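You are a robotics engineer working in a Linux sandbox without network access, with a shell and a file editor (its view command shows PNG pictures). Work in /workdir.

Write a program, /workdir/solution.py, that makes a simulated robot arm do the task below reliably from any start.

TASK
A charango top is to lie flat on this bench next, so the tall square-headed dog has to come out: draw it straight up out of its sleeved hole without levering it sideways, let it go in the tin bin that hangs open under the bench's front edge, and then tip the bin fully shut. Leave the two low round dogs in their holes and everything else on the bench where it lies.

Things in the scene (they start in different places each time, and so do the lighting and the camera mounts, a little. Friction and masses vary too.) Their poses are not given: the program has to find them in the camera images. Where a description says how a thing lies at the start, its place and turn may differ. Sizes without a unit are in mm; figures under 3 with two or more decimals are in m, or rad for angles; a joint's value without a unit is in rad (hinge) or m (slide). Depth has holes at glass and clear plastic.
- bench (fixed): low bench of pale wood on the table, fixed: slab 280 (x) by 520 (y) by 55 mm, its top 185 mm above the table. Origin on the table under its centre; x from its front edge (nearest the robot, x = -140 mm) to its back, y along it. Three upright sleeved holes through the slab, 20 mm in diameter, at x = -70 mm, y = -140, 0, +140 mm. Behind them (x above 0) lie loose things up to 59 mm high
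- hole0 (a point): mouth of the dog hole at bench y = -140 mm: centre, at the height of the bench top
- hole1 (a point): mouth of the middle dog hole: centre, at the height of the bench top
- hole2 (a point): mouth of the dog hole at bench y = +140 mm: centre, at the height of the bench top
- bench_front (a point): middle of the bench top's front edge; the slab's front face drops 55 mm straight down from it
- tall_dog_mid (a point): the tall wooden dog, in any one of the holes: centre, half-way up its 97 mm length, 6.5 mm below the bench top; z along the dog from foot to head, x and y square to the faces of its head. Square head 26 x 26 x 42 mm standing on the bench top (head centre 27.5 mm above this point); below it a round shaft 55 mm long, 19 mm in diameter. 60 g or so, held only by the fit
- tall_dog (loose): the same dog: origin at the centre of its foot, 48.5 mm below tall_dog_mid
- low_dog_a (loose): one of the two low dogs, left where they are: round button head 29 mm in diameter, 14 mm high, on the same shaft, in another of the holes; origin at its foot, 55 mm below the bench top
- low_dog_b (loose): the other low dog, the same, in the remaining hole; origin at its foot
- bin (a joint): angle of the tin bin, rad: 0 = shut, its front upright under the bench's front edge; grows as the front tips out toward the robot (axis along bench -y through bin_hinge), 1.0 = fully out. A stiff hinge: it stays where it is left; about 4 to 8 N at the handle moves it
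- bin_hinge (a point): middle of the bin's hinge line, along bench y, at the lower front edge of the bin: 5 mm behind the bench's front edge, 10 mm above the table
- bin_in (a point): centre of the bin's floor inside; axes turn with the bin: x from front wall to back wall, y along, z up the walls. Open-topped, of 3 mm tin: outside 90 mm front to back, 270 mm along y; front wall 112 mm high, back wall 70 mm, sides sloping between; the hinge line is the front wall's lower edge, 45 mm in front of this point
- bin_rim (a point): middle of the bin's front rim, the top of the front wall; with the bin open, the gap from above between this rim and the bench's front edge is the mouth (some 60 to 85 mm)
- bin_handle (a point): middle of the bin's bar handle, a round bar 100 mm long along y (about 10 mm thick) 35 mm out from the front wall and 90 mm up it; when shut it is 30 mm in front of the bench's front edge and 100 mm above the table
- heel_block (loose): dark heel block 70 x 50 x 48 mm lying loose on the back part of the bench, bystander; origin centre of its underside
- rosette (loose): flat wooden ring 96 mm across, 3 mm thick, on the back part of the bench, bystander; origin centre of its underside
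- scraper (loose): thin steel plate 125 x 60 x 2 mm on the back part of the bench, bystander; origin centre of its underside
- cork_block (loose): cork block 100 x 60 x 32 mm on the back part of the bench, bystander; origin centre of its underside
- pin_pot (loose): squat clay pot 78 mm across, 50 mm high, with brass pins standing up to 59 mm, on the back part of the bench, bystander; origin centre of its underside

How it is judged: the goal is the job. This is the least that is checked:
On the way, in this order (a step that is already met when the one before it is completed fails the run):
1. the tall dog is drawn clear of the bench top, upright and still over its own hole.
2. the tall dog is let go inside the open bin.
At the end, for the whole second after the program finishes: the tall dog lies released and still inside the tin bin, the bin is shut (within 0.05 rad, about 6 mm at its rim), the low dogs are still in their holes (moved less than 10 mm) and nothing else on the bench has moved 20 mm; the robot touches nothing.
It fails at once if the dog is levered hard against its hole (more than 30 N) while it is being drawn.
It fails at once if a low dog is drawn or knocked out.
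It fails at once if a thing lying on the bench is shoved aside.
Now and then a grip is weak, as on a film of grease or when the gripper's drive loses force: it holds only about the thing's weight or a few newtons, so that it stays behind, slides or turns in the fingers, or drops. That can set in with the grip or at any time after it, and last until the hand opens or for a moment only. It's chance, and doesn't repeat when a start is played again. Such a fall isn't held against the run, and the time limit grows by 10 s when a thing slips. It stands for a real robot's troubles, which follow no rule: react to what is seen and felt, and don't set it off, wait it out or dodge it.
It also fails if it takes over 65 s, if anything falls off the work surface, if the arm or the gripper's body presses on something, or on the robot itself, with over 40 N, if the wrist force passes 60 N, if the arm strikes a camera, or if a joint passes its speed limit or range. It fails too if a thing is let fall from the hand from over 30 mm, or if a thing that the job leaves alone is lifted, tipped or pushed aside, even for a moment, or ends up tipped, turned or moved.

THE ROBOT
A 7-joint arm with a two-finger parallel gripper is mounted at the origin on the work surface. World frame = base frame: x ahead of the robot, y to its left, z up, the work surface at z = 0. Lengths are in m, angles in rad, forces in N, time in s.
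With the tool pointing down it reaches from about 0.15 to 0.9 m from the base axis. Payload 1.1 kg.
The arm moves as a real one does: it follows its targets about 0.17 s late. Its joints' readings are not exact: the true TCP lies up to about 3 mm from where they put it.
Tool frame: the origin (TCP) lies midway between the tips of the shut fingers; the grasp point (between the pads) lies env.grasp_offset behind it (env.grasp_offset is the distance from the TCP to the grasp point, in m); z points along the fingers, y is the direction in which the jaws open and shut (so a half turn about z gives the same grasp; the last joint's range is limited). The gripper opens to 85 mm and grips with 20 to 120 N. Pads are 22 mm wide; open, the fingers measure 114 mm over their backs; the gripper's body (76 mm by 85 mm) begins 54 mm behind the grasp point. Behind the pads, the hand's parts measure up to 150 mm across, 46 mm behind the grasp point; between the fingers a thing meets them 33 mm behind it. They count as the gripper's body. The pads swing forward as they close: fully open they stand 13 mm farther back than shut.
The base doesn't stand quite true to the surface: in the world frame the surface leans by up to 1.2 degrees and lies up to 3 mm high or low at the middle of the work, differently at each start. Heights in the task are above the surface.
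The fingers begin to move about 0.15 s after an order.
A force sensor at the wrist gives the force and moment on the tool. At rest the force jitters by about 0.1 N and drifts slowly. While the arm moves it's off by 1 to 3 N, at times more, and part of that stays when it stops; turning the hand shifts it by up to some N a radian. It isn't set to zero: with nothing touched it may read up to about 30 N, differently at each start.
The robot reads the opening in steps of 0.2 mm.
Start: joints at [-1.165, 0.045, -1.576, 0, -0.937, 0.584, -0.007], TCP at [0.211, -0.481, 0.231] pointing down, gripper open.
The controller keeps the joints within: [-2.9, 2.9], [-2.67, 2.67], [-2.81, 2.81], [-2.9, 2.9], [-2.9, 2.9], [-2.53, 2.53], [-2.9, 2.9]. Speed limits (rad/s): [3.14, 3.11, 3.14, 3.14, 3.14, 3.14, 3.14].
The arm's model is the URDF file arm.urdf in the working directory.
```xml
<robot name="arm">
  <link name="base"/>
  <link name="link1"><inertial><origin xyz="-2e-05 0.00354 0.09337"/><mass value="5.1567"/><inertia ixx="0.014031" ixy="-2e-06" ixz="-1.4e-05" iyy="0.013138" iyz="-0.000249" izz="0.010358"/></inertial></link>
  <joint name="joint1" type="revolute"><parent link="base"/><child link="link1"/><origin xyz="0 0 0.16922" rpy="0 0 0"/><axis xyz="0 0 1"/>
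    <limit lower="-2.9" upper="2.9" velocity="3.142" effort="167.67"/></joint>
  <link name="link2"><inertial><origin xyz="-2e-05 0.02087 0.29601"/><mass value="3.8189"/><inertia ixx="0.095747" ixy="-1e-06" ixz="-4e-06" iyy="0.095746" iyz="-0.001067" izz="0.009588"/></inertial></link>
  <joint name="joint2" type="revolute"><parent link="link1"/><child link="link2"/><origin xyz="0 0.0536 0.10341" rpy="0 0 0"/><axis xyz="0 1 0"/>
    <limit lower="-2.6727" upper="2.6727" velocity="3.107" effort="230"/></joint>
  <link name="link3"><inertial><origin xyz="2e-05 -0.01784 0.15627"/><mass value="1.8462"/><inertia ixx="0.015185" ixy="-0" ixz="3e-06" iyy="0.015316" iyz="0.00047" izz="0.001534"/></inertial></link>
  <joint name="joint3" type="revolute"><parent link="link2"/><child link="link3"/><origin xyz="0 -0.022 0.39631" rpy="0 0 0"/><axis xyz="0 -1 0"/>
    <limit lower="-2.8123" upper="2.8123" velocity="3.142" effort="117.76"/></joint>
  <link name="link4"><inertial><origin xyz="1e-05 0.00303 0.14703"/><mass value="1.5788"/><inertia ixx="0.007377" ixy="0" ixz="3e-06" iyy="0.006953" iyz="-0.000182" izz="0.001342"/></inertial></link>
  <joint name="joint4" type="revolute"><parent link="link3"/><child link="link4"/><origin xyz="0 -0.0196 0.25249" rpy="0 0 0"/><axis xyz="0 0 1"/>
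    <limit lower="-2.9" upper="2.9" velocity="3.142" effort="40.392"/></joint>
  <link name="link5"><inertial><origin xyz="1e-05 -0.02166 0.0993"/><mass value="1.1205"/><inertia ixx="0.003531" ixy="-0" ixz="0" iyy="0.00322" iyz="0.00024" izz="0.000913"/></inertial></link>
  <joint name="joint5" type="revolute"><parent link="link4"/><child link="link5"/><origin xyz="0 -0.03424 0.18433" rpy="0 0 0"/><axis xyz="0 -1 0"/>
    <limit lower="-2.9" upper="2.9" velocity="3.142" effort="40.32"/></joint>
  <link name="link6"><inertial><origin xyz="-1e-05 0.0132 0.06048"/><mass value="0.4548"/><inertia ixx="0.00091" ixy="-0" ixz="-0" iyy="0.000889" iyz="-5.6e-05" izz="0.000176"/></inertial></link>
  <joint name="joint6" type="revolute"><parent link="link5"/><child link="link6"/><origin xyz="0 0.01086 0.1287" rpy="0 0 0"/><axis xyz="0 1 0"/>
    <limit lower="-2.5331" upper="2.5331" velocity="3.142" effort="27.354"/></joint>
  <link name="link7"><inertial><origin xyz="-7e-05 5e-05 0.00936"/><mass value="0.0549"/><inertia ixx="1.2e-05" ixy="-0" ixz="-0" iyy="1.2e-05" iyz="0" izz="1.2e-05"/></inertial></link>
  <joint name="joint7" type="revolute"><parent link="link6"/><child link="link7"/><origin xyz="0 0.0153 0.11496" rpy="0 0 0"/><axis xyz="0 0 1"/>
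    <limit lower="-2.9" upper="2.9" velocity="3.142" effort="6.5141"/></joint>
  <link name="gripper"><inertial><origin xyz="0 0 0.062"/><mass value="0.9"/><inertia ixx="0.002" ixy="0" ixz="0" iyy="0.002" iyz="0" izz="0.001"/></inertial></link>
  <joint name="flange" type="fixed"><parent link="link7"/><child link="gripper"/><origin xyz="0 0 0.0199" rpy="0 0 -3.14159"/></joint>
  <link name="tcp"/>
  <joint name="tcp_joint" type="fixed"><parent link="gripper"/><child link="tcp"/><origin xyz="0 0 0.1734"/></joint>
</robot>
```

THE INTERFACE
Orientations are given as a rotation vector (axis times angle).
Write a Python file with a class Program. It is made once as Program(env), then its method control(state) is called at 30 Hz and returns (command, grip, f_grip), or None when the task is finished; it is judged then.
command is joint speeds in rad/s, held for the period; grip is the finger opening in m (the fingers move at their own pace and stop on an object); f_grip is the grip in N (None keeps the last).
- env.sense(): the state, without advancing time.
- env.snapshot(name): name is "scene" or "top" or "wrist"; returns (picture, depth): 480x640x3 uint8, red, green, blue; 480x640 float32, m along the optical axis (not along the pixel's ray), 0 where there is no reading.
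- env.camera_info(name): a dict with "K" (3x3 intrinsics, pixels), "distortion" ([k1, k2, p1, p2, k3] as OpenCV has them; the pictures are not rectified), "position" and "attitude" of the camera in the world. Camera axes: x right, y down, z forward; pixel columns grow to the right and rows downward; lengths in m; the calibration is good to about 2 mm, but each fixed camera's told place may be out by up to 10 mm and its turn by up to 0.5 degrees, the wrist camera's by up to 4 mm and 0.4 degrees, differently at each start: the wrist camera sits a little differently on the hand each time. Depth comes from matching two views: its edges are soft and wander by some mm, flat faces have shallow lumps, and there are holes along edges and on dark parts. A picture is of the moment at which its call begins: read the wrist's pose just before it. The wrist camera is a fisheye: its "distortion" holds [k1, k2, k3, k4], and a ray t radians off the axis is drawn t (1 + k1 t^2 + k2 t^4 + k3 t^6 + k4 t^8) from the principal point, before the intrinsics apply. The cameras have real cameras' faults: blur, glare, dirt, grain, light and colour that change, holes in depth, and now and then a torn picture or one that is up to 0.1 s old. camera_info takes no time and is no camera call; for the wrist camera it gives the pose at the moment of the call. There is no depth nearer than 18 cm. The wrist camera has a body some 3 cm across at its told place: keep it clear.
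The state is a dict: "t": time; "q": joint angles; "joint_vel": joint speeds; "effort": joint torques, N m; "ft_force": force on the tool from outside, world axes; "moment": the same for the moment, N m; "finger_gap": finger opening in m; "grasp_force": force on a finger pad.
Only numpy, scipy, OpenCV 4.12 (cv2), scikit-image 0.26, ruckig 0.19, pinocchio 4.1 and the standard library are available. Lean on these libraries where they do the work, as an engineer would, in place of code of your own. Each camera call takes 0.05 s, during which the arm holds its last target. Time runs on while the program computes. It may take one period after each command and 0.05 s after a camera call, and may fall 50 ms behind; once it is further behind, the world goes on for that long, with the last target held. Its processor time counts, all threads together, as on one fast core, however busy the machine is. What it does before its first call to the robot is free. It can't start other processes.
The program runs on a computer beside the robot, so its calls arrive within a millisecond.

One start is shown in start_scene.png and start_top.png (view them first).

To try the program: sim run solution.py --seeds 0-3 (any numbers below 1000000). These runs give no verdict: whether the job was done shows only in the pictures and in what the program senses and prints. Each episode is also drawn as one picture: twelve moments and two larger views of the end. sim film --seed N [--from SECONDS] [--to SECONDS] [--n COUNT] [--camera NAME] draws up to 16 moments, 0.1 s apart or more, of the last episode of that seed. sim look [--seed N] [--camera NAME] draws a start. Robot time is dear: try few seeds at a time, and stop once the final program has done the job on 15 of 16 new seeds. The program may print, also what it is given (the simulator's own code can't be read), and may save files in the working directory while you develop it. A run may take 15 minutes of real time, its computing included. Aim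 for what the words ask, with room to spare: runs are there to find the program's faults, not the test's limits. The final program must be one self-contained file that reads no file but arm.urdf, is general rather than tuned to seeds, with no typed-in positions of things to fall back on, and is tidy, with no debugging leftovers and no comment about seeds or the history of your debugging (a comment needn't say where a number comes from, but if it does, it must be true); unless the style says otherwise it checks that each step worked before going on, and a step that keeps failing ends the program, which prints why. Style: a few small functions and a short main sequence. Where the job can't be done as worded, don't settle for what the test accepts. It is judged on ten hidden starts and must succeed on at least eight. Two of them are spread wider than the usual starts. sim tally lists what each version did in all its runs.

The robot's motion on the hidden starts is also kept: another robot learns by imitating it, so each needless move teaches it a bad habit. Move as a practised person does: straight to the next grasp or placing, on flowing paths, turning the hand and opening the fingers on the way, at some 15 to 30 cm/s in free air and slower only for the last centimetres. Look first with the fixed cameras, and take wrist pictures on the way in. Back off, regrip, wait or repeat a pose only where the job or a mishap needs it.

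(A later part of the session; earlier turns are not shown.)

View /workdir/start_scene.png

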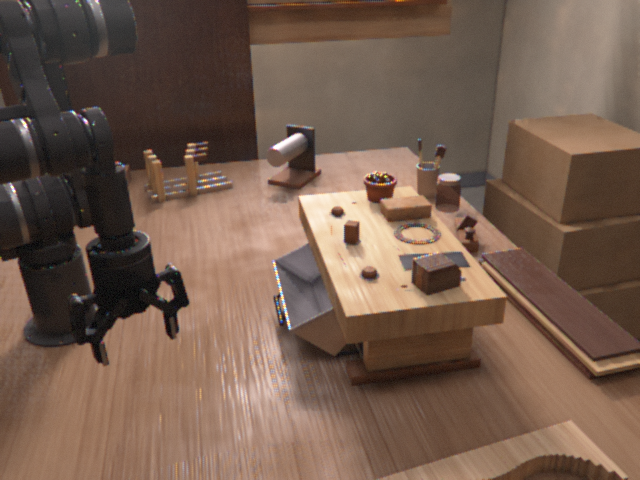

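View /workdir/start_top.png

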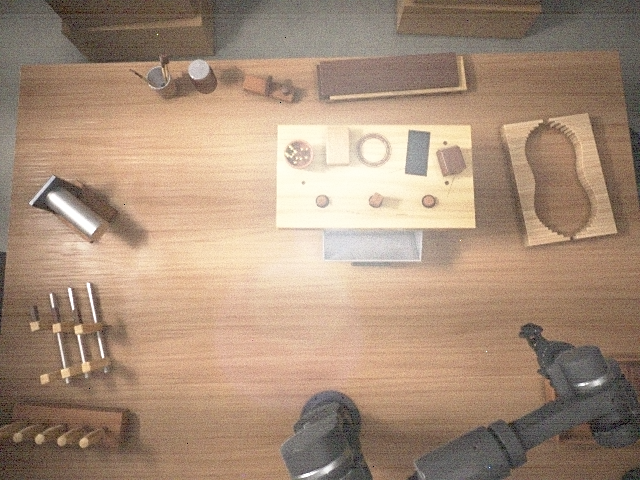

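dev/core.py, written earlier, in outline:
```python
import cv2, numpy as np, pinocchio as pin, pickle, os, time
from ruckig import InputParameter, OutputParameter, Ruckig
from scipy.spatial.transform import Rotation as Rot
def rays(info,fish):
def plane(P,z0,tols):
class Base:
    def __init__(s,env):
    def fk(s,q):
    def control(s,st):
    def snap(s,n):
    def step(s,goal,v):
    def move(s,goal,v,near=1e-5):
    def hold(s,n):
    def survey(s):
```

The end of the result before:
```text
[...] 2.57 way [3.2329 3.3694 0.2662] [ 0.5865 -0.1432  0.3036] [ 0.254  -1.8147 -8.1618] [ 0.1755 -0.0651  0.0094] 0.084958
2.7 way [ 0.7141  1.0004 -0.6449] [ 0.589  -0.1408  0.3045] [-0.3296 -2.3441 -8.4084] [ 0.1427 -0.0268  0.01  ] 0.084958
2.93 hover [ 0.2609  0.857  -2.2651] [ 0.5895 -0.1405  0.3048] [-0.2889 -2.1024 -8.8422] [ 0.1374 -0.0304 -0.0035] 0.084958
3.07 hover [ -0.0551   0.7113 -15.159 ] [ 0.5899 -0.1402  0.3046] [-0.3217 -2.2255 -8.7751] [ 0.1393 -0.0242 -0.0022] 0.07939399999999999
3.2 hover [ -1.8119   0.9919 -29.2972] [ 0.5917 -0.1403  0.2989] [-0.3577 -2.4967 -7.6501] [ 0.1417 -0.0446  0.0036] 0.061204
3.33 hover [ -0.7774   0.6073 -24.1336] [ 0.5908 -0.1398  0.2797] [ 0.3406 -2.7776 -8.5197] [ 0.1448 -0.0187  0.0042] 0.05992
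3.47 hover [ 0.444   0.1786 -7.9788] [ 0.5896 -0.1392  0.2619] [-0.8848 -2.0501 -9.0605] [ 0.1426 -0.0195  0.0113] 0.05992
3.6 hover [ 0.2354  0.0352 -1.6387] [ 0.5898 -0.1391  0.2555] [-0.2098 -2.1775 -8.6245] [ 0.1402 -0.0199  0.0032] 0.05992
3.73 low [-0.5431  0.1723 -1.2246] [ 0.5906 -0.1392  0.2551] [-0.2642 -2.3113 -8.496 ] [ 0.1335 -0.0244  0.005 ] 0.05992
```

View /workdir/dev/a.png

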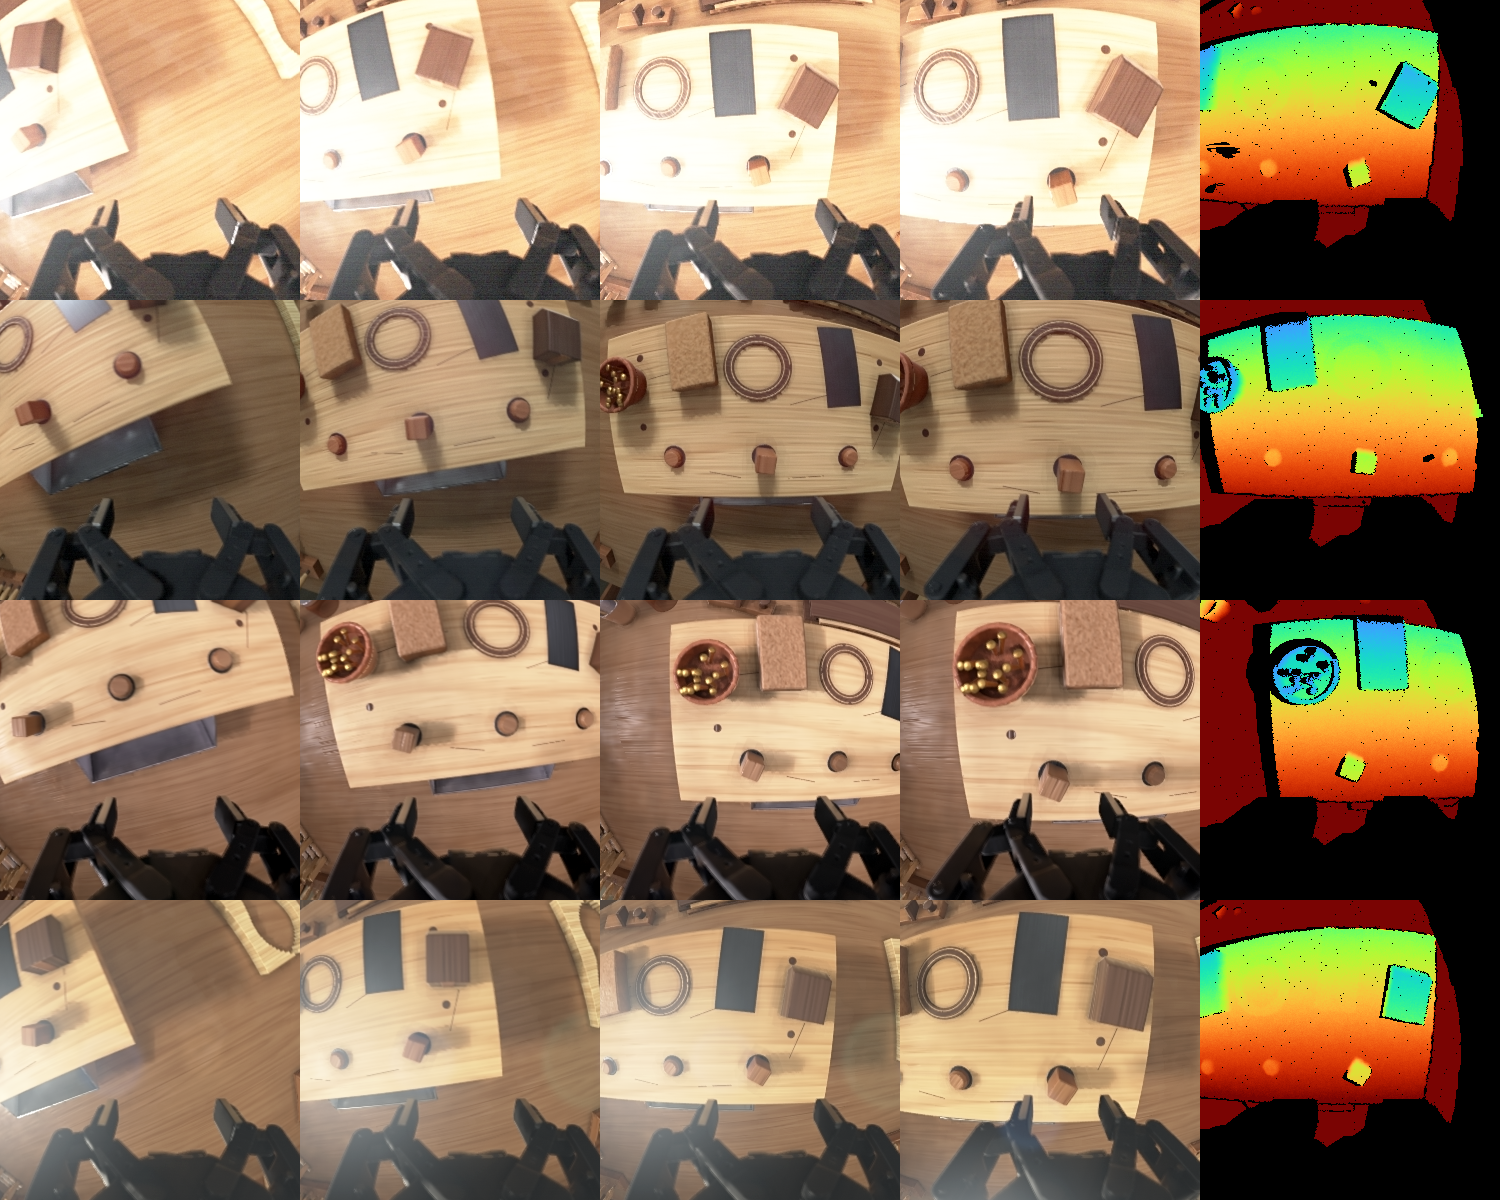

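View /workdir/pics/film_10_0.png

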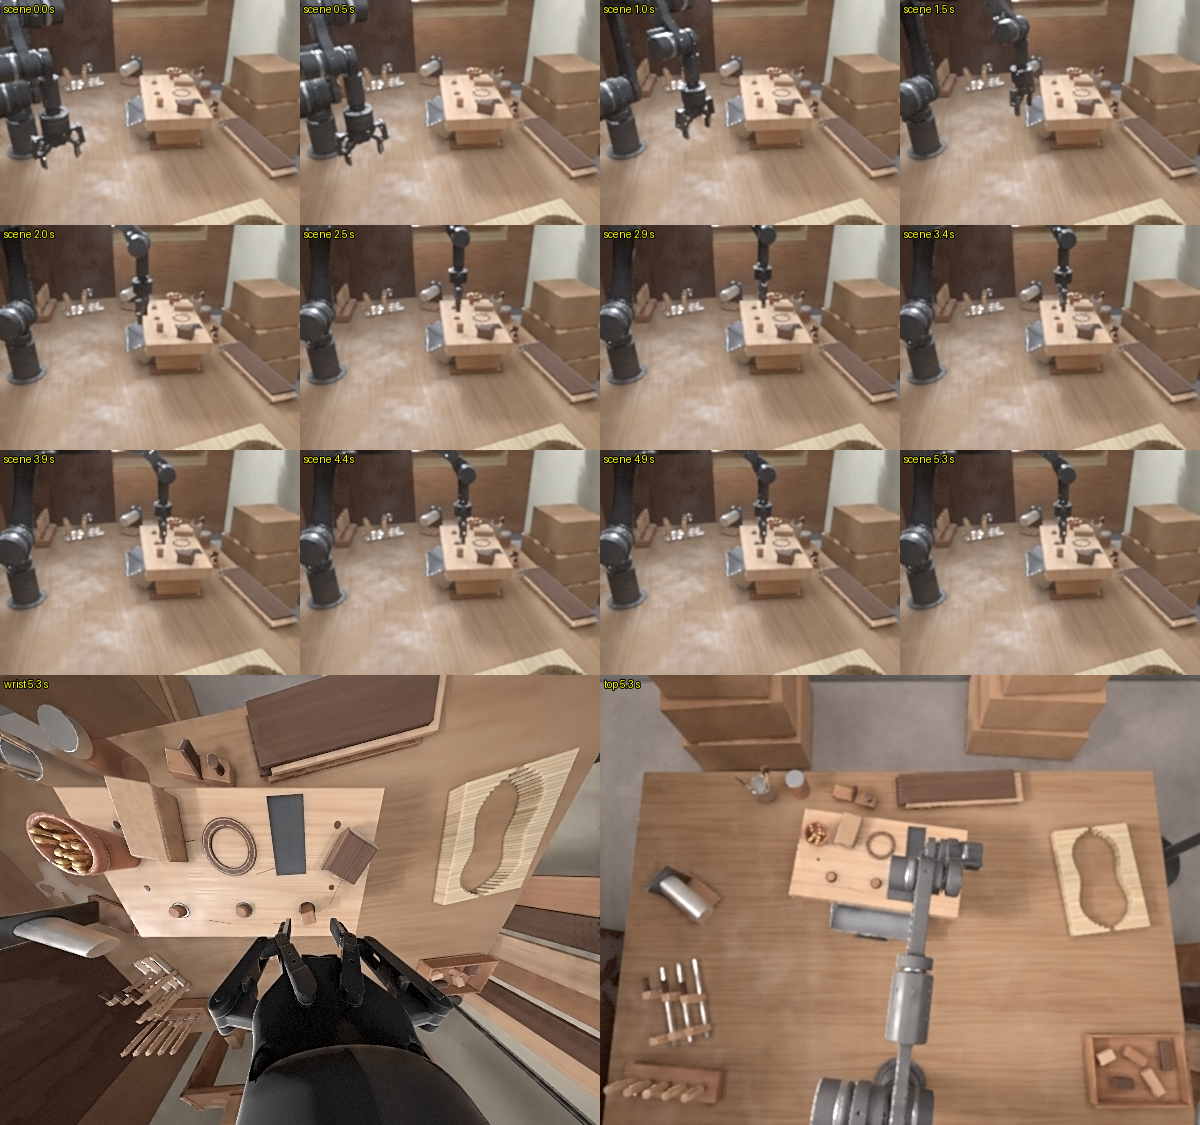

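```bash
cd /workdir; cat > dev/v4.py <<'E'
import sys; sys.path.insert(0,'dev')
from core import *
import glob
class E:
    def __init__(s,pics): s.p=pics
    def camera_info(s,n): return [p for p in s.p if p[0]==n][0][2]
    def snapshot(s,n): return [p for p in s.p if p[0]==n][0][3:5]
    def sense(s): return None
rows=[]
for f in sorted(glob.glob('data/e1_*')):
    log,pics=pickle.load(open(f,'rb'))
    b=Base(E(pics)); y=b.survey(); r=[]
    for n,tag,i,p,z,st in pics:
        if n!='wrist': continue
        P=((b.rays[n]*z[...,None])@Rot.from_rotvec(i['attitude']).as_matrix().T+i['position'])[z>0]
        B=(P-b.o)@b.R-[-.07,y,.185]
        t=B[(abs(B[:,0]-.03)<.08)&(abs(B[:,1]+y)<.23)&(abs(B[:,2])<.02)]
        c=plane(t,np.median(t[:,2]),(.006,.003,.002)); B[:,2]-=B[:,:2]@c[:2]+c[2]
        H=B[(np.hypot(B[:,0],B[:,1])<.045)&(B[:,2]>.008)&(B[:,2]<.06)]
        T=H[H[:,2]>.034]
        im=np.zeros((220,220,3),np.uint8)
        if len(T)>5:
            rr=cv2.minAreaRect(T[:,:2].astype(np.float32))
            print(tag,c,len(T),T.mean(0)*1000,np.array(rr[0])*1000,np.array(rr[1])*1000,round(rr[2],1))
        for h in H: cv2.circle(im,(int(110-h[1]*3500),int(110-h[0]*3500)),1,cv2.applyColorMap(np.uint8([[min(255,h[2]/.045*255)]]),cv2.COLORMAP_TURBO)[0,0].tolist(),-1)
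        r.append(im)
    rows.append(np.hstack(r))
cv2.imwrite('dev/a.png',np.vstack(rows))
E
python dev/v4.py
```

View /workdir/dev/a.png

```text
[np.int64(85), np.int64(0), np.int64(0)] [0.7056 0.0622 0.0021] -0.14660795011524358
way [0.0065 0.0084 0.0028] 197 [-10.8628  -3.991   40.4428] [-9.6849  0.3932] [27.112  28.6141] 12.6
way [0.0048 0.0082 0.0018] 360 [-10.3739  -3.6656  40.8506] [-10.5944  -1.0173] [26.391  26.8234] 15.3
way [0.0037 0.0082 0.0011] 423 [-9.1682 -2.9159 41.3985] [-9.9409 -0.4499] [25.2069 28.4845] 13.3
way [0.0031 0.0079 0.0007] 440 [-8.8966 -1.9549 41.5625] [-10.3169  -1.1294] [27.8946 25.7243] 12.2
hover [0.0013 0.0076 0.0002] 356 [-8.1259 -0.6154 41.2279] [-10.8749  -2.064 ] [28.3192 27.0215] 17.9
hover [0.0016 0.0076 0.0002] 352 [-8.0506 -0.5046 41.2878] [-10.6659  -1.3838] [28.3174 26.9616] 21.2
low [0.0024 0.0076 0.0003] 535 [-7.419  -1.0412 41.1773] [-11.7974  -2.3868] [30.4709 26.0952] 19.3
[np.int64(0), np.int64(128), np.int64(0)] [ 0.644   0.0411 -0.0011] 0.13461819915062512
way [ 0.0019 -0.0015  0.0013] 175 [  1.9447 -14.0079  39.9661] [  5.5621 -11.1108] [28.0049 25.9525] 80.8
way [ 0.0023 -0.0019  0.0006] 364 [  5.2211 -11.8282  40.9259] [ 6.0106 -9.6474] [26.2404 26.4326] 79.0
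way [ 0.0019 -0.0023  0.0003] 442 [  6.1143 -11.0227  41.2423] [ 6.3538 -9.5123] [26.398  25.9254] 82.5
way [ 0.0013 -0.0023  0.0002] 460 [  6.7925 -10.1589  41.2839] [ 5.934  -9.5447] [26.2653 26.3437] 83.3
hover [ 0.0007 -0.0028  0.    ] 367 [ 7.9232 -8.2193 41.1059] [ 6.0802 -9.1585] [26.654  26.8417] 83.3
hover [ 0.0004 -0.0029  0.    ] 368 [ 7.8604 -8.4032 41.2241] [ 6.0274 -8.6258] [26.3677 26.6807] 78.1
low [ 0.0002 -0.003  -0.0001] 428 [ 5.8026 -8.6875 40.7611] [ 4.7907 -9.5842] [26.8763 28.6504] 85.0
[np.int64(1), np.int64(0), np.int64(97)] [ 0.721  -0.0173 -0.    ] 0.0345989358385228
way [0.0003 0.013  0.0027] 187 [-2.4686  4.4573 40.414 ] [-1.2933  7.513 ] [27.8963 24.5159] 67.1
way [0.0005 0.0125 0.002 ] 326 [-1.7632  5.7529 40.845 ] [-2.3311  7.9016] [26.72   25.9767] 67.6
way [0.0008 0.0119 0.0016] 429 [-1.5718  6.2753 41.1906] [-1.7759  8.3499] [26.7987 26.0289] 66.2
way [-0.001   0.0119  0.0014] 431 [-0.7699  8.0035 41.2884] [-1.9986  9.2578] [25.9284 27.0865] 66.9
hover [-0.0023  0.0118  0.0012] 382 [ 0.4858  9.388  41.0955] [-1.2282  8.931 ] [27.5498 25.8214] 64.6
hover [-0.0026  0.0117  0.0012] 386 [ 0.727   9.5782 41.1385] [-0.6848  9.2294] [26.436  25.4381] 67.1
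low [-0.0022  0.0116  0.0011] 534 [-0.1667  8.8089 41.0408] [-2.132   9.1779] [27.4061 28.5417] 64.0
[np.int64(95), np.int64(0), np.int64(0)] [ 0.6794 -0.0053  0.0066] -0.12828486918328041
way [-0.0019 -0.0011 -0.0077] 196 [-12.1581  -4.8315  40.3853] [-11.6042  -1.3031] [29.1473 25.852 ] 57.9
way [-0.0019 -0.0012 -0.0077] 341 [-11.3641  -4.2044  40.8637] [-11.8368  -1.2322] [26.6491 27.8856] 61.9
way [-0.0014 -0.0016 -0.0077] 399 [-10.2373  -2.9071  41.0073] [-11.0501  -1.5001] [25.214  26.9639] 58.6
way [-0.0016 -0.0015 -0.0077] 395 [-9.6403 -1.891  41.3024] [-10.5215  -1.1996] [25.5278 26.3667] 61.0
hover [-0.0023 -0.0019 -0.0076] 341 [-8.6599 -0.9935 40.9809] [-10.3157  -2.0295] [27.5693 25.323 ] 61.6
hover [-0.0019 -0.0017 -0.0077] 340 [-8.9349 -0.7097 41.0037] [-10.1978  -1.067 ] [26.9246 26.5435] 55.1
low [-0.0015 -0.0018 -0.0078] 519 [-8.5686 -0.8507 41.0441] [-11.4392  -0.9215] [27.5214 28.1008] 58.9
```

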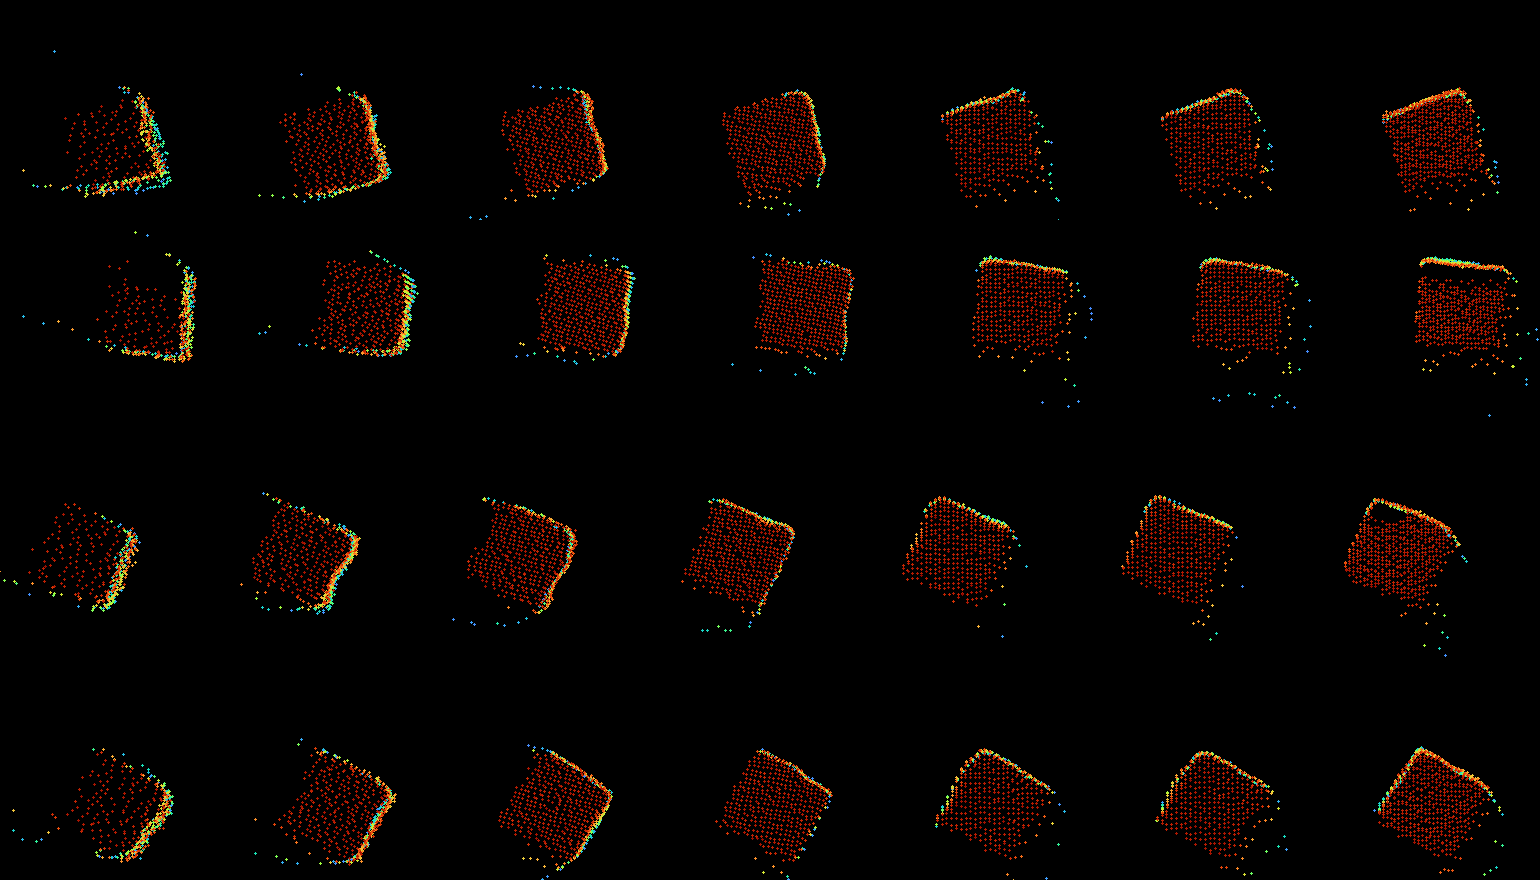

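```bash
cd /workdir; cat dev/core.py > dev/e2.py; cat >> dev/e2.py <<'E'
class Program(Base):
    name='e2'
    def head(s,y):
        P,ok=s.snap('wrist')
        B=(P[ok]-s.o)@s.R-[-.07,y,.185]
        t=B[(abs(B[:,0]-.03)<.08)&(abs(B[:,1]+y)<.23)&(abs(B[:,2])<.02)][::5]
        c=plane(t,np.median(t[:,2]),(.006,.003,.002)); B[:,2]-=B[:,:2]@c[:2]+c[2]
        T=B[(np.hypot(B[:,0],B[:,1])<.045)&(B[:,2]>.036)&(B[:,2]<.05)]
        r=cv2.minAreaRect(T[:,:2].astype(np.float32))
        return np.r_[r[0],c[2],np.radians((r[2]+45)%90-45),c[:2]]
    def main(s):
        y=s.survey()
        g=s.pose([-.07,y,.27]); s.grip=.05
        s.tag='way'; E=[]
        for near in (.16,.11,.06):
            yield from s.move(g,.3,near); E.append(s.head(y))
        e=np.median(E,0); print(np.array(E))
        s.o=s.o+s.R@(e[:3]+[-.07,y,.185]); s.R=s.R@Rot.from_rotvec([e[5]/2,-e[4]/2,0]).as_matrix(); s.o=s.o-s.R@[-.07,y,.185]
        yield from s.move(s.pose([-.07,y,.255],e[3]),.3,.02)
        g=s.pose([-.07,y,.195],e[3]); s.grip=.042
        yield from s.move(g,.12); yield from s.hold(8)
        s.snap('wrist')
        f0=s.st['ft_force'].copy(); s.tag='close'; n=s.R[:,2]
        for k in range(45):
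            s.grip=max(.0,s.grip-.0006) if s.grip>.02 else 0
            f=s.st['ft_force']-f0; f-=n*(f@n)
            g[:3]+=f*.0004*DT
            yield s.step(g,.1)
        s.force=60; s.tag='firm'
        for k in range(12):
            f=s.st['ft_force']-f0; f-=n*(f@n)
            g[:3]+=f*.0004*DT
            yield s.step(g,.1)
        s.snap('wrist');s.tag='lift'
        for k in range(70):
            f=s.st['ft_force']-f0; f-=n*(f@n)
            g[:3]+=f*.0004*DT+n*.04*DT
            yield s.step(g,.1)
        yield from s.hold(10); s.tag='up'
        s.snap('wrist'); s.snap('scene')
E
cat > dev/pl.py <<'E'
import pickle,sys,numpy as np
np.set_printoptions(precision=2,suppress=True,linewidth=190,sign=' ',floatmode='fixed')
log,pics=pickle.load(open(sys.argv[1],'rb'))
tags=sys.argv[3].split(',') if len(sys.argv)>3 else None
L=[l for l in log if (l['tag'] in tags if tags else l['tag']!='way')]
l0=L[0]
for l in L[::int(sys.argv[2])]: print('%.2f %-6s'%(l['t'],l['tag']),(l['pc'][:3]-l0['pc'][:3])*1000,(l['p']-l0['pc'][:3])*1000,'F',l['ft_force']-l0['ft_force'],'M',l['moment']-l0['moment'],'%.1f %.1f %.1f'%(l['grip']*1000,l['finger_gap']*1000,l['grasp_force']))
E
sim run dev/e2.py --seeds 0-1; for f in data/e2_*; do python dev/pl.py $f 2; done
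```

```text
seed 0: ran (9.7 s, 0.05 s of it while the program computed)
  peaks (forces smoothed over 0.04 s; joint_speed as a share of its limit): {'wrist_N': 14.1, 'joint_speed': 0.26}
  printed:
    [np.int64(78), np.int64(0), np.int64(0)] [0.7054 0.0631 0.0023] -0.15143586169739373
    [[-0.0229  0.0001  0.0018  0.      0.0046  0.0085]
     [-0.0183 -0.0045  0.0013  0.3444  0.0038  0.0081]
     [-0.0091 -0.0023  0.0008  0.2951  0.0028  0.0082]]
    data/e2_10072.pkl
seed 1: ran (9.67 s, 0.05 s of it while the program computed)
  peaks (forces smoothed over 0.04 s; joint_speed as a share of its limit): {'wrist_N': 34.6, 'joint_speed': 0.21}
  printed:
    [np.int64(0), np.int64(128), np.int64(0)] [ 0.6436  0.0405 -0.0012] 0.14199483911976515
    [[ 0.      0.      0.0006  0.      0.001  -0.0015]
     [ 0.      0.      0.0004  0.      0.0005 -0.0015]
     [-0.0031 -0.0094  0.0002  0.2837  0.0008 -0.0019]]
    data/e2_2493.pkl
seed 0 drawn, picture: /workdir/pics/film_12_0.png
seed 1 drawn, picture: /workdir/pics/film_12_1.png
2 run
3.63 close  [ 0.00  0.00  0.00] [ 0.68  0.21  1.50] F [ 0.00  0.00  0.00] M [ 0.00  0.00  0.00] 41.4 41.9 0.0
3.75 close  [ 0.00  0.00  0.00] [ 0.69  0.02  1.32] F [ 0.20  0.13  0.04] M [ 0.01  0.00  0.01] 40.2 41.9 0.0
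3.82 close  [ 0.01  0.00  0.00] [ 0.63 -0.03  1.14] F [ 0.38  0.10  0.27] M [ 0.00  0.01  0.00] 39.0 41.9 0.0
3.88 close  [ 0.02  0.00  0.00] [ 0.56 -0.05  1.01] F [ 0.24 -0.05  0.27] M [ 0.00  0.01 -0.00] 37.8 41.1 0.0
3.95 close  [ 0.02  0.01  0.00] [ 0.50 -0.08  0.86] F [ 0.16  0.11  0.23] M [ 0.01  0.01  0.02] 36.6 39.8 0.0
4.02 close  [ 0.02  0.01  0.00] [ 0.47 -0.07  0.82] F [-0.01  0.18  0.29] M [-0.00  0.00  0.00] 35.4 38.5 0.0
4.08 close  [ 0.03  0.01  0.00] [ 0.47 -0.09  0.79] F [ 0.09  0.06  0.30] M [ 0.01  0.01  0.01] 34.2 37.4 0.0
4.15 close  [ 0.03  0.01  0.00] [ 0.42 -0.07  0.75] F [ 0.02  0.24  0.37] M [ 0.01  0.00 -0.00] 33.0 36.2 0.0
4.22 close  [ 0.04  0.02  0.00] [ 0.44 -0.10  0.73] F [ 0.31  0.18  0.43] M [ 0.01  0.01  0.01] 31.8 35.1 0.0
4.28 close  [ 0.04  0.02  0.00] [ 0.43 -0.08  0.73] F [ 0.21  0.12  0.21] M [ 0.01  0.00 -0.00] 30.6 33.8 0.0
4.35 close  [ 0.05  0.03  0.00] [ 0.42 -0.08  0.70] F [ 0.20  0.05  0.37] M [ 0.01  0.00  0.00] 29.4 32.5 0.0
4.42 close  [ 0.05  0.03  0.00] [ 0.44 -0.07  0.71] F [ 0.24  0.23  0.33] M [ 0.00  0.01  0.01] 28.2 31.5 0.0
4.48 close  [ 0.06  0.03  0.00] [ 0.43 -0.07  0.69] F [ 0.16  0.17  0.28] M [ 0.01  0.00  0.01] 27.0 30.2 0.0
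4.55 close  [ 0.06  0.04  0.00] [ 0.44 -0.06  0.73] F [ 0.24  0.40  0.49] M [ 0.01  0.01  0.00] 25.8 29.1 0.0
4.62 close  [ 0.06 -0.02 -0.00] [ 0.60 -0.32  0.81] F [-0.52 -4.64  4.16] M [-0.85  0.09 -0.05] 24.6 27.8 2.0
4.68 close  [ 0.05 -0.18 -0.00] [ 0.72 -0.79  0.88] F [-0.98 -7.42  6.68] M [-1.34  0.13 -0.07] 23.4 26.8 3.2
4.75 close  [ 0.02 -0.38 -0.01] [ 0.78 -1.17  0.92] F [-1.25 -5.74  8.33] M [-1.07  0.25 -0.06] 22.2 25.7 18.8
4.82 close  [-0.02 -0.50 -0.01] [ 0.81 -1.21  0.94] F [-1.25 -4.28  9.03] M [-0.83  0.22 -0.06] 21.0 25.7 19.6
4.88 close  [-0.05 -0.61 -0.01] [ 0.79 -1.23  0.94] F [-1.30 -4.30  9.14] M [-0.84  0.23 -0.05] 19.8 25.7 19.6
4.95 close  [-0.08 -0.71 -0.01] [ 0.74 -1.26  0.92] F [-0.99 -3.09  8.89] M [-0.59  0.19 -0.04] 0.0 25.7 19.5
5.02 close  [-0.11 -0.78 -0.01] [ 0.75 -1.25  0.91] F [-1.00 -2.61  8.79] M [-0.47  0.17 -0.04] 0.0 25.7 19.5
5.08 close  [-0.13 -0.84 -0.01] [ 0.76 -1.28  0.89] F [-0.86 -2.25  8.73] M [-0.40  0.16 -0.03] 0.0 25.7 19.5
5.15 close  [-0.16 -0.89 -0.01] [ 0.78 -1.29  0.94] F [-0.91 -1.86  8.55] M [-0.32  0.14 -0.02] 0.0 25.7 19.5
5.22 firm   [-0.19 -0.93 -0.02] [ 0.85 -1.31  1.01] F [-1.74 -2.15 16.23] M [-0.25  0.35 -0.00] 0.0 25.0 59.8
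5.28 firm   [-0.23 -0.97 -0.02] [ 0.83 -1.36  1.02] F [-1.29 -1.38 14.23] M [-0.15  0.22 -0.01] 0.0 25.0 59.6
5.35 firm   [-0.26 -0.99 -0.02] [ 0.82 -1.37  0.98] F [-1.28 -1.06 14.53] M [-0.12  0.22 -0.01] 0.0 25.0 59.6
5.42 firm   [-0.30 -1.01 -0.02] [ 0.86 -1.38  1.06] F [-1.31 -0.93 14.24] M [-0.08  0.21 -0.02] 0.0 25.0 59.6
5.48 firm   [-0.33 -1.03 -0.02] [ 0.87 -1.37  1.05] F [-1.26 -0.79 14.30] M [-0.04  0.21 -0.01] 0.0 25.0 59.6
5.55 firm   [-0.36 -1.04 -0.02] [ 0.80 -1.37  0.99] F [-1.23 -0.77 14.45] M [-0.03  0.20 -0.01] 0.0 25.0 59.6
5.67 lift   [-0.37 -1.06  0.37] [ 0.84 -1.38  1.03] F [-1.25 -0.54 14.40] M [ 0.01  0.20 -0.02] 0.0 25.0 59.6
5.73 lift   [-0.39 -1.08  2.22] [ 0.80 -1.40  1.00] F [-1.19 -0.51 14.47] M [ 0.02  0.19 -0.01] 0.0 25.0 59.6
5.80 lift   [-0.42 -1.12  4.92] [ 0.81 -1.37  1.00] F [-1.25 -0.35 14.20] M [ 0.04  0.20 -0.02] 0.0 25.0 59.6
5.87 lift   [-0.45 -1.16  7.84] [ 0.83 -1.36  1.00] F [-1.20 -0.22 14.33] M [ 0.07  0.20 -0.02] 0.0 25.0 59.6
5.93 lift   [-0.48 -1.20 10.70] [ 0.84 -1.42  1.08] F [-0.48 -0.11  4.59] M [-0.00  0.15  0.00] 0.0 25.0 58.5
6.00 lift   [-0.50 -1.25 13.45] [ 0.57 -1.39  1.37] F [ 2.01 -0.96 -1.13] M [-0.27 -0.34 -0.01] 0.0 25.0 58.8
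6.07 lift   [-0.49 -1.31 16.14] [ 0.47 -1.48  3.10] F [ 2.66 -1.39 -1.57] M [-0.41 -0.52 -0.03] 0.0 25.0 58.9
6.13 lift   [-0.46 -1.38 18.80] [ 0.45 -1.56  6.58] F [ 2.26 -2.00 -1.55] M [-0.44 -0.52 -0.03] 0.0 25.0 58.9
6.20 lift   [-0.41 -1.46 21.46] [ 0.46 -1.64 10.79] F [ 2.45 -1.81 -1.01] M [-0.40 -0.50 -0.03] 0.0 25.0 58.9
6.27 lift   [-0.37 -1.55 24.12] [ 0.46 -1.65 14.82] F [ 1.77 -1.93 -1.26] M [-0.38 -0.47 -0.02] 0.0 25.0 58.9
6.33 lift   [-0.32 -1.64 26.79] [ 0.44 -1.62 18.44] F [ 1.98 -1.80 -0.80] M [-0.38 -0.47 -0.02] 0.0 25.0 58.9
6.40 lift   [-0.27 -1.73 29.45] [ 0.39 -1.65 21.67] F [ 2.21 -1.66 -1.47] M [-0.38 -0.48 -0.03] 0.0 25.0 58.9
6.47 lift   [-0.22 -1.82 32.12] [ 0.40 -1.75 24.72] F [ 1.92 -1.76 -1.17] M [-0.39 -0.48 -0.02] 0.0 25.0 58.9
6.53 lift   [-0.18 -1.91 34.78] [ 0.34 -1.78 27.56] F [ 1.91 -2.04 -1.16] M [-0.40 -0.49 -0.02] 0.0 25.0 58.9
6.60 lift   [-0.13 -2.01 37.45] [ 0.32 -1.84 30.34] F [ 2.14 -1.84 -1.29] M [-0.40 -0.49 -0.03] 0.0 25.0 58.9
6.67 lift   [-0.08 -2.10 40.11] [ 0.27 -1.93 33.07] F [ 2.73 -1.54 -1.29] M [-0.39 -0.48 -0.02] 0.0 25.0 58.9
6.73 lift   [-0.02 -2.19 42.78] [ 0.26 -2.02 35.78] F [ 2.15 -1.66 -1.10] M [-0.38 -0.46 -0.02] 0.0 25.0 58.9
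6.80 lift   [ 0.04 -2.27 45.45] [ 0.24 -2.06 38.52] F [ 1.84 -1.40 -1.27] M [-0.33 -0.44 -0.02] 0.0 25.0 58.9
6.87 lift   [ 0.09 -2.36 48.11] [ 0.22 -2.13 41.14] F [ 2.04 -0.90 -0.73] M [-0.28 -0.43 -0.01] 0.0 25.0 58.9
6.93 lift   [ 0.14 -2.43 50.78] [ 0.24 -2.19 43.81] F [ 1.95 -0.78 -0.70] M [-0.23 -0.41 -0.02] 0.0 25.0 58.9
7.00 lift   [ 0.19 -2.51 53.44] [ 0.23 -2.24 46.48] F [ 1.76 -0.58 -1.04] M [-0.19 -0.38 -0.01] 0.0 25.0 58.9
7.07 lift   [ 0.24 -2.58 56.11] [ 0.19 -2.31 49.13] F [ 1.47 -0.55 -0.78] M [-0.15 -0.35 -0.00] 0.0 25.0 58.9
7.13 lift   [ 0.28 -2.64 58.77] [ 0.20 -2.35 51.82] F [ 1.14  0.04 -0.38] M [-0.05 -0.27 -0.00] 0.0 25.0 58.9
7.20 lift   [ 0.31 -2.69 61.44] [-0.48 -2.30 54.36] F [-0.01  0.28 -0.60] M [ 0.01  0.03  0.01] 0.0 25.0 59.0
7.27 lift   [ 0.33 -2.73 64.11] [-0.40 -2.39 56.96] F [-0.01  0.39 -0.76] M [ 0.01  0.01 -0.00] 0.0 25.0 59.0
7.33 lift   [ 0.34 -2.78 66.77] [-0.05 -2.48 59.68] F [ 0.39 -0.19 -0.74] M [ 0.00  0.01  0.01] 0.0 25.0 59.0
7.40 lift   [ 0.35 -2.82 69.44] [ 0.16 -2.61 62.42] F [ 0.23  0.11 -0.18] M [-0.00  0.01  0.01] 0.0 25.0 59.0
7.47 lift   [ 0.36 -2.86 72.11] [ 0.29 -2.68 65.11] F [ 0.18  0.22 -0.70] M [-0.00  0.01  0.01] 0.0 25.0 59.0
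7.53 lift   [ 0.36 -2.90 74.77] [ 0.40 -2.79 67.80] F [ 0.46  0.37 -0.63] M [ 0.00  0.01  0.01] 0.0 25.0 59.0
7.60 lift   [ 0.37 -2.94 77.44] [ 0.49 -2.82 70.53] F [ 0.37  0.17 -0.88] M [ 0.00  0.00  0.00] 0.0 25.0 59.0
7.67 lift   [ 0.37 -2.98 80.11] [ 0.56 -2.89 73.23] F [ 0.04  0.21 -1.03] M [ 0.01  0.01  0.01] 0.0 25.0 59.0
7.73 lift   [ 0.38 -3.02 82.77] [ 0.57 -2.91 75.85] F [ 0.15  0.51 -0.59] M [ 0.01  0.01  0.01] 0.0 25.0 59.0
7.80 lift   [ 0.38 -3.05 85.44] [ 0.62 -2.99 78.55] F [ 0.44  0.38 -0.56] M [ 0.00  0.02  0.01] 0.0 25.0 59.0
7.87 lift   [ 0.38 -3.09 88.10] [ 0.65 -3.06 81.21] F [ 0.46  0.08 -0.27] M [ 0.00 -0.00  0.00] 0.0 25.0 59.0
7.93 lift   [ 0.39 -3.13 90.77] [ 0.65 -3.08 83.87] F [ 0.31  0.68 -0.42] M [ 0.00  0.01  0.00] 0.0 25.0 59.0
8.00 lift   [ 0.39 -3.16 92.89] [ 0.63 -3.10 86.54] F [-0.08 -0.05 -0.53] M [ 0.00  0.02  0.01] 0.0 25.0 59.0
8.07 lift   [ 0.40 -3.19 93.29] [ 0.67 -3.13 89.20] F [ 0.08  0.43 -0.54] M [ 0.01  0.01  0.00] 0.0 25.0 59.0
8.13 lift   [ 0.40 -3.19 93.29] [ 0.78 -3.21 91.58] F [ 0.14 -0.10 -0.50] M [-0.00  0.01  0.01] 0.0 25.0 59.0
8.20 lift   [ 0.40 -3.19 93.29] [ 0.89 -3.22 93.08] F [ 0.11  0.07 -0.29] M [ 0.00  0.01 -0.00] 0.0 25.0 59.0
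8.27 lift   [ 0.40 -3.19 93.29] [ 0.84 -3.25 93.71] F [ 0.19  0.05 -0.42] M [ 0.00  0.01  0.00] 0.0 25.0 59.0
3.60 close  [ 0.00  0.00  0.00] [ 0.52 -1.56  2.40] F [ 0.00  0.00  0.00] M [ 0.00  0.00  0.00] 41.4 41.9 3.7
3.72 close  [-0.00 -0.00  0.00] [ 0.55 -1.56  2.38] F [-0.26 -0.18  0.19] M [-0.02  0.03 -0.01] 40.2 41.9 3.8
3.78 close  [-0.01 -0.01  0.00] [ 0.58 -1.53  2.40] F [-0.28 -0.12  0.18] M [-0.02  0.04 -0.01] 39.0 41.9 3.8
3.85 close  [-0.02 -0.06  0.00] [ 0.57 -1.90  2.44] F [-0.70 -3.12  3.30] M [-0.65  0.11 -0.03] 37.8 41.1 5.3
3.92 close  [-0.05 -0.16  0.00] [ 0.64 -2.46  2.48] F [-1.12 -4.49  5.02] M [-0.90  0.09 -0.04] 36.6 40.0 5.9
3.98 close  [-0.08 -0.31 -0.00] [ 0.77 -3.00  2.53] F [-1.04 -6.16  6.91] M [-1.24  0.06 -0.05] 35.4 38.7 6.7
4.05 close  [-0.11 -0.50 -0.00] [ 0.89 -3.52  2.58] F [-1.10 -7.71  8.62] M [-1.55  0.08 -0.07] 34.2 37.7 7.5
4.12 close  [-0.14 -0.73 -0.00] [ 0.97 -4.07  2.67] F [-0.62 -9.37 11.00] M [-1.84  0.07 -0.06] 33.0 36.4 8.2
4.18 close  [-0.16 -0.99 -0.00] [ 1.08 -4.57  2.72] F [ -1.04 -11.31  12.89] M [-2.22  0.12 -0.09] 31.8 35.3 9.2
4.25 close  [-0.20 -1.31 -0.00] [ 1.21 -5.06  2.77] F [ -1.08 -13.07  14.35] M [-2.56  0.12 -0.10] 30.6 34.0 10.1
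4.32 close  [-0.23 -1.65 -0.00] [ 1.32 -5.63  2.80] F [ -0.65 -13.72  15.34] M [-2.75  0.07 -0.09] 29.4 33.0 10.6
4.38 close  [-0.26 -2.02 -0.01] [ 1.38 -6.14  2.79] F [ -0.85 -14.10  15.86] M [-2.82  0.03 -0.08] 28.2 31.7 10.8
4.45 close  [-0.29 -2.40 -0.01] [ 1.49 -6.76  2.87] F [ -0.81 -14.62  17.01] M [-2.87  0.02 -0.08] 27.0 30.4 10.9
4.52 close  [-0.31 -2.79 -0.01] [ 1.59 -7.30  2.88] F [ -0.30 -15.33  17.48] M [-3.01  0.01 -0.08] 25.8 29.3 11.3
4.58 close  [-0.33 -3.19 -0.01] [ 1.69 -7.91  2.86] F [ -0.22 -15.18  16.88] M [-2.92 -0.02 -0.07] 24.6 28.0 11.1
4.65 close  [-0.34 -3.60 -0.01] [ 1.78 -8.46  2.95] F [ -0.18 -16.21  19.03] M [-3.12 -0.04 -0.09] 23.4 27.0 11.6
4.72 close  [-0.36 -4.02 -0.01] [ 1.86 -8.92  2.89] F [ -0.08 -14.78  17.52] M [-2.85 -0.04 -0.08] 22.2 25.9 18.4
4.78 close  [-0.37 -4.38 -0.02] [ 1.87 -9.02  2.93] F [ -0.25 -10.84  17.40] M [-2.14 -0.04 -0.07] 21.0 25.9 18.2
4.85 close  [-0.39 -4.65 -0.02] [ 1.83 -9.14  2.87] F [-0.24 -9.43 17.22] M [-1.85 -0.02 -0.06] 19.8 25.9 18.2
4.92 close  [-0.41 -4.88 -0.02] [ 1.81 -9.17  2.84] F [-0.36 -7.56 16.77] M [-1.44  0.00 -0.06] 0.0 25.9 18.2
4.98 close  [-0.43 -5.07 -0.02] [ 1.86 -9.21  2.90] F [-0.60 -7.32 16.71] M [-1.33  0.02 -0.05] 0.0 25.9 18.3
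5.05 close  [-0.45 -5.25 -0.02] [ 1.86 -9.21  2.87] F [-0.54 -6.68 16.72] M [-1.25  0.01 -0.05] 0.0 25.9 18.3
5.12 close  [-0.47 -5.42 -0.02] [ 1.85 -9.22  2.86] F [-0.41 -6.25 16.72] M [-1.16  0.02 -0.05] 0.0 25.9 18.3
5.18 firm   [-0.52 -5.58 -0.02] [ 1.89 -9.32  2.99] F [-3.35 -5.71 26.64] M [-0.96  0.63  0.02] 0.0 25.0 59.5
5.25 firm   [-0.62 -5.73 -0.02] [ 1.88 -9.32  3.00] F [-3.13 -5.65 24.73] M [-0.96  0.51  0.01] 0.0 25.0 59.3
5.32 firm   [-0.72 -5.88 -0.02] [ 1.90 -9.33  3.00] F [-3.05 -5.42 25.05] M [-0.91  0.51  0.02] 0.0 25.0 59.3
5.38 firm   [-0.81 -6.01 -0.02] [ 1.89 -9.34  2.99] F [-3.10 -5.10 25.03] M [-0.85  0.51  0.01] 0.0 25.0 59.3
5.45 firm   [-0.91 -6.14 -0.02] [ 1.90 -9.34  3.00] F [-3.13 -4.89 24.86] M [-0.79  0.51  0.01] 0.0 25.0 59.3
5.52 firm   [-1.00 -6.26 -0.02] [ 1.88 -9.35  3.00] F [-3.03 -4.67 25.04] M [-0.74  0.53  0.01] 0.0 25.0 59.3
5.63 lift   [-1.02 -6.31  0.38] [ 1.85 -9.37  3.01] F [-2.18 -4.07 21.46] M [-0.68  0.37  0.00] 0.0 25.0 59.0
5.70 lift   [-1.04 -6.37  2.22] [ 1.89 -9.35  3.01] F [-2.29 -4.05 21.41] M [-0.65  0.37  0.01] 0.0 25.0 59.0
5.77 lift   [-1.05 -6.46  4.92] [ 1.86 -9.38  3.00] F [-1.83 -3.82 18.74] M [-0.64  0.25  0.00] 0.0 25.0 58.6
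5.83 lift   [-1.05 -6.56  7.84] [ 1.86 -9.37  3.05] F [-0.31 -3.78 12.76] M [-0.65  0.01  0.01] 0.0 25.0 57.7
5.90 lift   [-1.04 -6.67 10.70] [ 1.84 -9.35  3.10] F [ 0.97 -3.47  5.70] M [-0.65 -0.23  0.02] 0.0 25.0 58.0
5.97 lift   [-0.99 -6.78 13.46] [ 1.76 -9.33  3.19] F [ 2.59 -3.14 -3.83] M [-0.66 -0.60  0.03] 0.0 25.0 58.6
6.03 lift   [-0.90 -6.88 16.14] [ 1.36 -9.27  3.51] F [  4.85  -3.45 -10.21] M [-0.73 -1.01  0.04] 0.0 25.0 58.9
6.10 lift   [-0.76 -6.98 18.80] [ 1.26 -9.35  4.91] F [  5.36  -2.37 -10.58] M [-0.60 -1.11  0.05] 0.0 25.0 58.9
6.17 lift   [-0.60 -7.08 21.46] [ 1.30 -9.33  7.35] F [  5.32  -2.54 -10.50] M [-0.58 -1.08  0.06] 0.0 25.0 59.0
6.23 lift   [-0.42 -7.16 24.12] [ 1.38 -9.25 10.12] F [  4.86  -1.52 -10.26] M [-0.52 -1.03  0.07] 0.0 25.0 59.0
6.30 lift   [-0.24 -7.23 26.78] [ 1.45 -9.19 12.84] F [  4.91  -1.68 -10.48] M [-0.48 -0.99  0.06] 0.0 25.0 59.0
6.37 lift   [-0.06 -7.30 29.44] [ 1.56 -9.16 15.54] F [  4.39  -1.40 -10.52] M [-0.44 -0.97  0.07] 0.0 25.0 59.0
6.43 lift   [ 0.12 -7.35 32.11] [ 1.61 -9.14 18.16] F [ 4.77 -0.65 -9.85] M [-0.39 -0.93  0.08] 0.0 25.0 59.0
6.50 lift   [ 0.29 -7.40 34.77] [ 1.71 -9.11 20.80] F [  4.51  -1.20 -10.14] M [-0.36 -0.89  0.07] 0.0 25.0 59.0
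6.57 lift   [ 0.47 -7.45 37.43] [ 1.80 -9.06 23.42] F [ 3.99 -0.27 -9.83] M [-0.32 -0.85  0.08] 0.0 25.0 59.1
6.63 lift   [ 0.64 -7.49 40.10] [ 1.89 -9.04 26.08] F [ 4.10 -0.50 -9.64] M [-0.30 -0.81  0.08] 0.0 25.0 59.1
6.70 lift   [ 0.80 -7.52 42.76] [ 1.96 -8.99 28.69] F [ 3.07 -0.94 -9.44] M [-0.26 -0.78  0.07] 0.0 25.0 59.1
6.77 lift   [ 0.96 -7.56 45.42] [ 2.08 -8.94 31.35] F [ 3.50 -0.24 -9.39] M [-0.24 -0.75  0.06] 0.0 25.0 59.1
6.83 lift   [ 1.11 -7.58 48.09] [ 2.17 -8.90 34.00] F [  3.24   0.49 -10.30] M [-0.20 -0.71  0.08] 0.0 25.0 59.1
6.90 lift   [ 1.26 -7.60 50.75] [ 2.26 -8.85 36.64] F [ 3.29  0.32 -9.79] M [-0.18 -0.68  0.08] 0.0 25.0 59.1
6.97 lift   [ 1.40 -7.61 53.42] [ 2.37 -8.79 39.29] F [ 2.87  0.79 -9.01] M [-0.15 -0.66  0.08] 0.0 25.0 59.1
7.03 lift   [ 1.54 -7.61 56.08] [ 2.50 -8.78 41.97] F [ 3.20  0.66 -9.48] M [-0.14 -0.64  0.08] 0.0 25.0 59.1
7.10 lift   [ 1.68 -7.62 58.75] [ 2.59 -8.75 44.62] F [ 2.61  0.97 -9.21] M [-0.11 -0.62  0.09] 0.0 25.0 59.1
7.17 lift   [ 1.82 -7.61 61.41] [ 2.68 -8.66 47.22] F [ 2.52  1.43 -9.52] M [-0.08 -0.57  0.08] 0.0 25.0 59.1
7.23 lift   [ 1.94 -7.61 64.08] [ 2.78 -8.62 49.91] F [ 2.68  0.87 -9.60] M [-0.04 -0.55  0.09] 0.0 25.0 59.1
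7.30 lift   [ 2.07 -7.60 66.74] [ 2.89 -8.53 52.58] F [ 2.39  1.05 -9.37] M [ 0.05 -0.52  0.09] 0.0 25.0 59.1
7.37 lift   [ 2.19 -7.58 69.41] [ 2.92 -8.02 55.31] F [ 1.52  5.19 -6.60] M [ 1.02 -0.37  0.09] 0.0 25.0 59.4
7.43 lift   [ 2.31 -7.51 72.07] [ 2.63 -6.68 58.61] F [ 1.84  7.48 -7.60] M [ 1.57 -0.32  0.10] 0.0 25.0 59.4
7.50 lift   [ 2.42 -7.40 74.74] [ 2.38 -5.80 62.64] F [ 1.62  7.38 -7.08] M [ 1.59 -0.31  0.10] 0.0 25.0 59.4
7.57 lift   [ 2.52 -7.26 77.40] [ 2.63 -5.77 66.87] F [ 1.35  7.24 -7.67] M [ 1.58 -0.31  0.10] 0.0 25.0 59.4
7.63 lift   [ 2.62 -7.10 80.07] [ 2.89 -5.77 70.90] F [ 1.60  7.43 -7.50] M [ 1.58 -0.31  0.10] 0.0 25.0 59.4
7.70 lift   [ 2.72 -6.93 82.73] [ 3.02 -5.86 74.46] F [ 1.67  7.14 -7.30] M [ 1.56 -0.31  0.10] 0.0 25.0 59.4
7.77 lift   [ 2.82 -6.76 85.40] [ 3.10 -6.04 77.66] F [ 1.78  7.04 -6.94] M [ 1.57 -0.30  0.10] 0.0 25.0 59.4
7.83 lift   [ 2.92 -6.59 88.07] [ 3.13 -6.12 80.65] F [ 1.23  7.73 -7.12] M [ 1.57 -0.31  0.10] 0.0 25.0 59.4
7.90 lift   [ 3.01 -6.41 90.73] [ 3.20 -6.13 83.52] F [ 1.59  7.40 -7.45] M [ 1.57 -0.31  0.10] 0.0 25.0 59.4
7.97 lift   [ 3.11 -6.24 92.86] [ 3.28 -6.13 86.29] F [ 2.18  7.49 -7.36] M [ 1.56 -0.31  0.09] 0.0 25.0 59.4
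8.03 lift   [ 3.19 -6.11 93.26] [ 3.35 -6.12 89.03] F [ 1.41  7.77 -7.47] M [ 1.58 -0.31  0.11] 0.0 25.0 59.4
8.10 lift   [ 3.19 -6.11 93.26] [ 3.55 -6.10 91.46] F [ 1.42  7.53 -7.07] M [ 1.58 -0.31  0.10] 0.0 25.0 59.4
8.17 lift   [ 3.19 -6.11 93.26] [ 3.73 -6.13 93.01] F [ 1.95  7.43 -7.35] M [ 1.58 -0.32  0.10] 0.0 25.0 59.4
8.23 lift   [ 3.19 -6.11 93.26] [ 3.69 -6.13 93.63] F [ 1.78  7.72 -7.64] M [ 1.58 -0.31  0.11] 0.0 25.0 59.4
```

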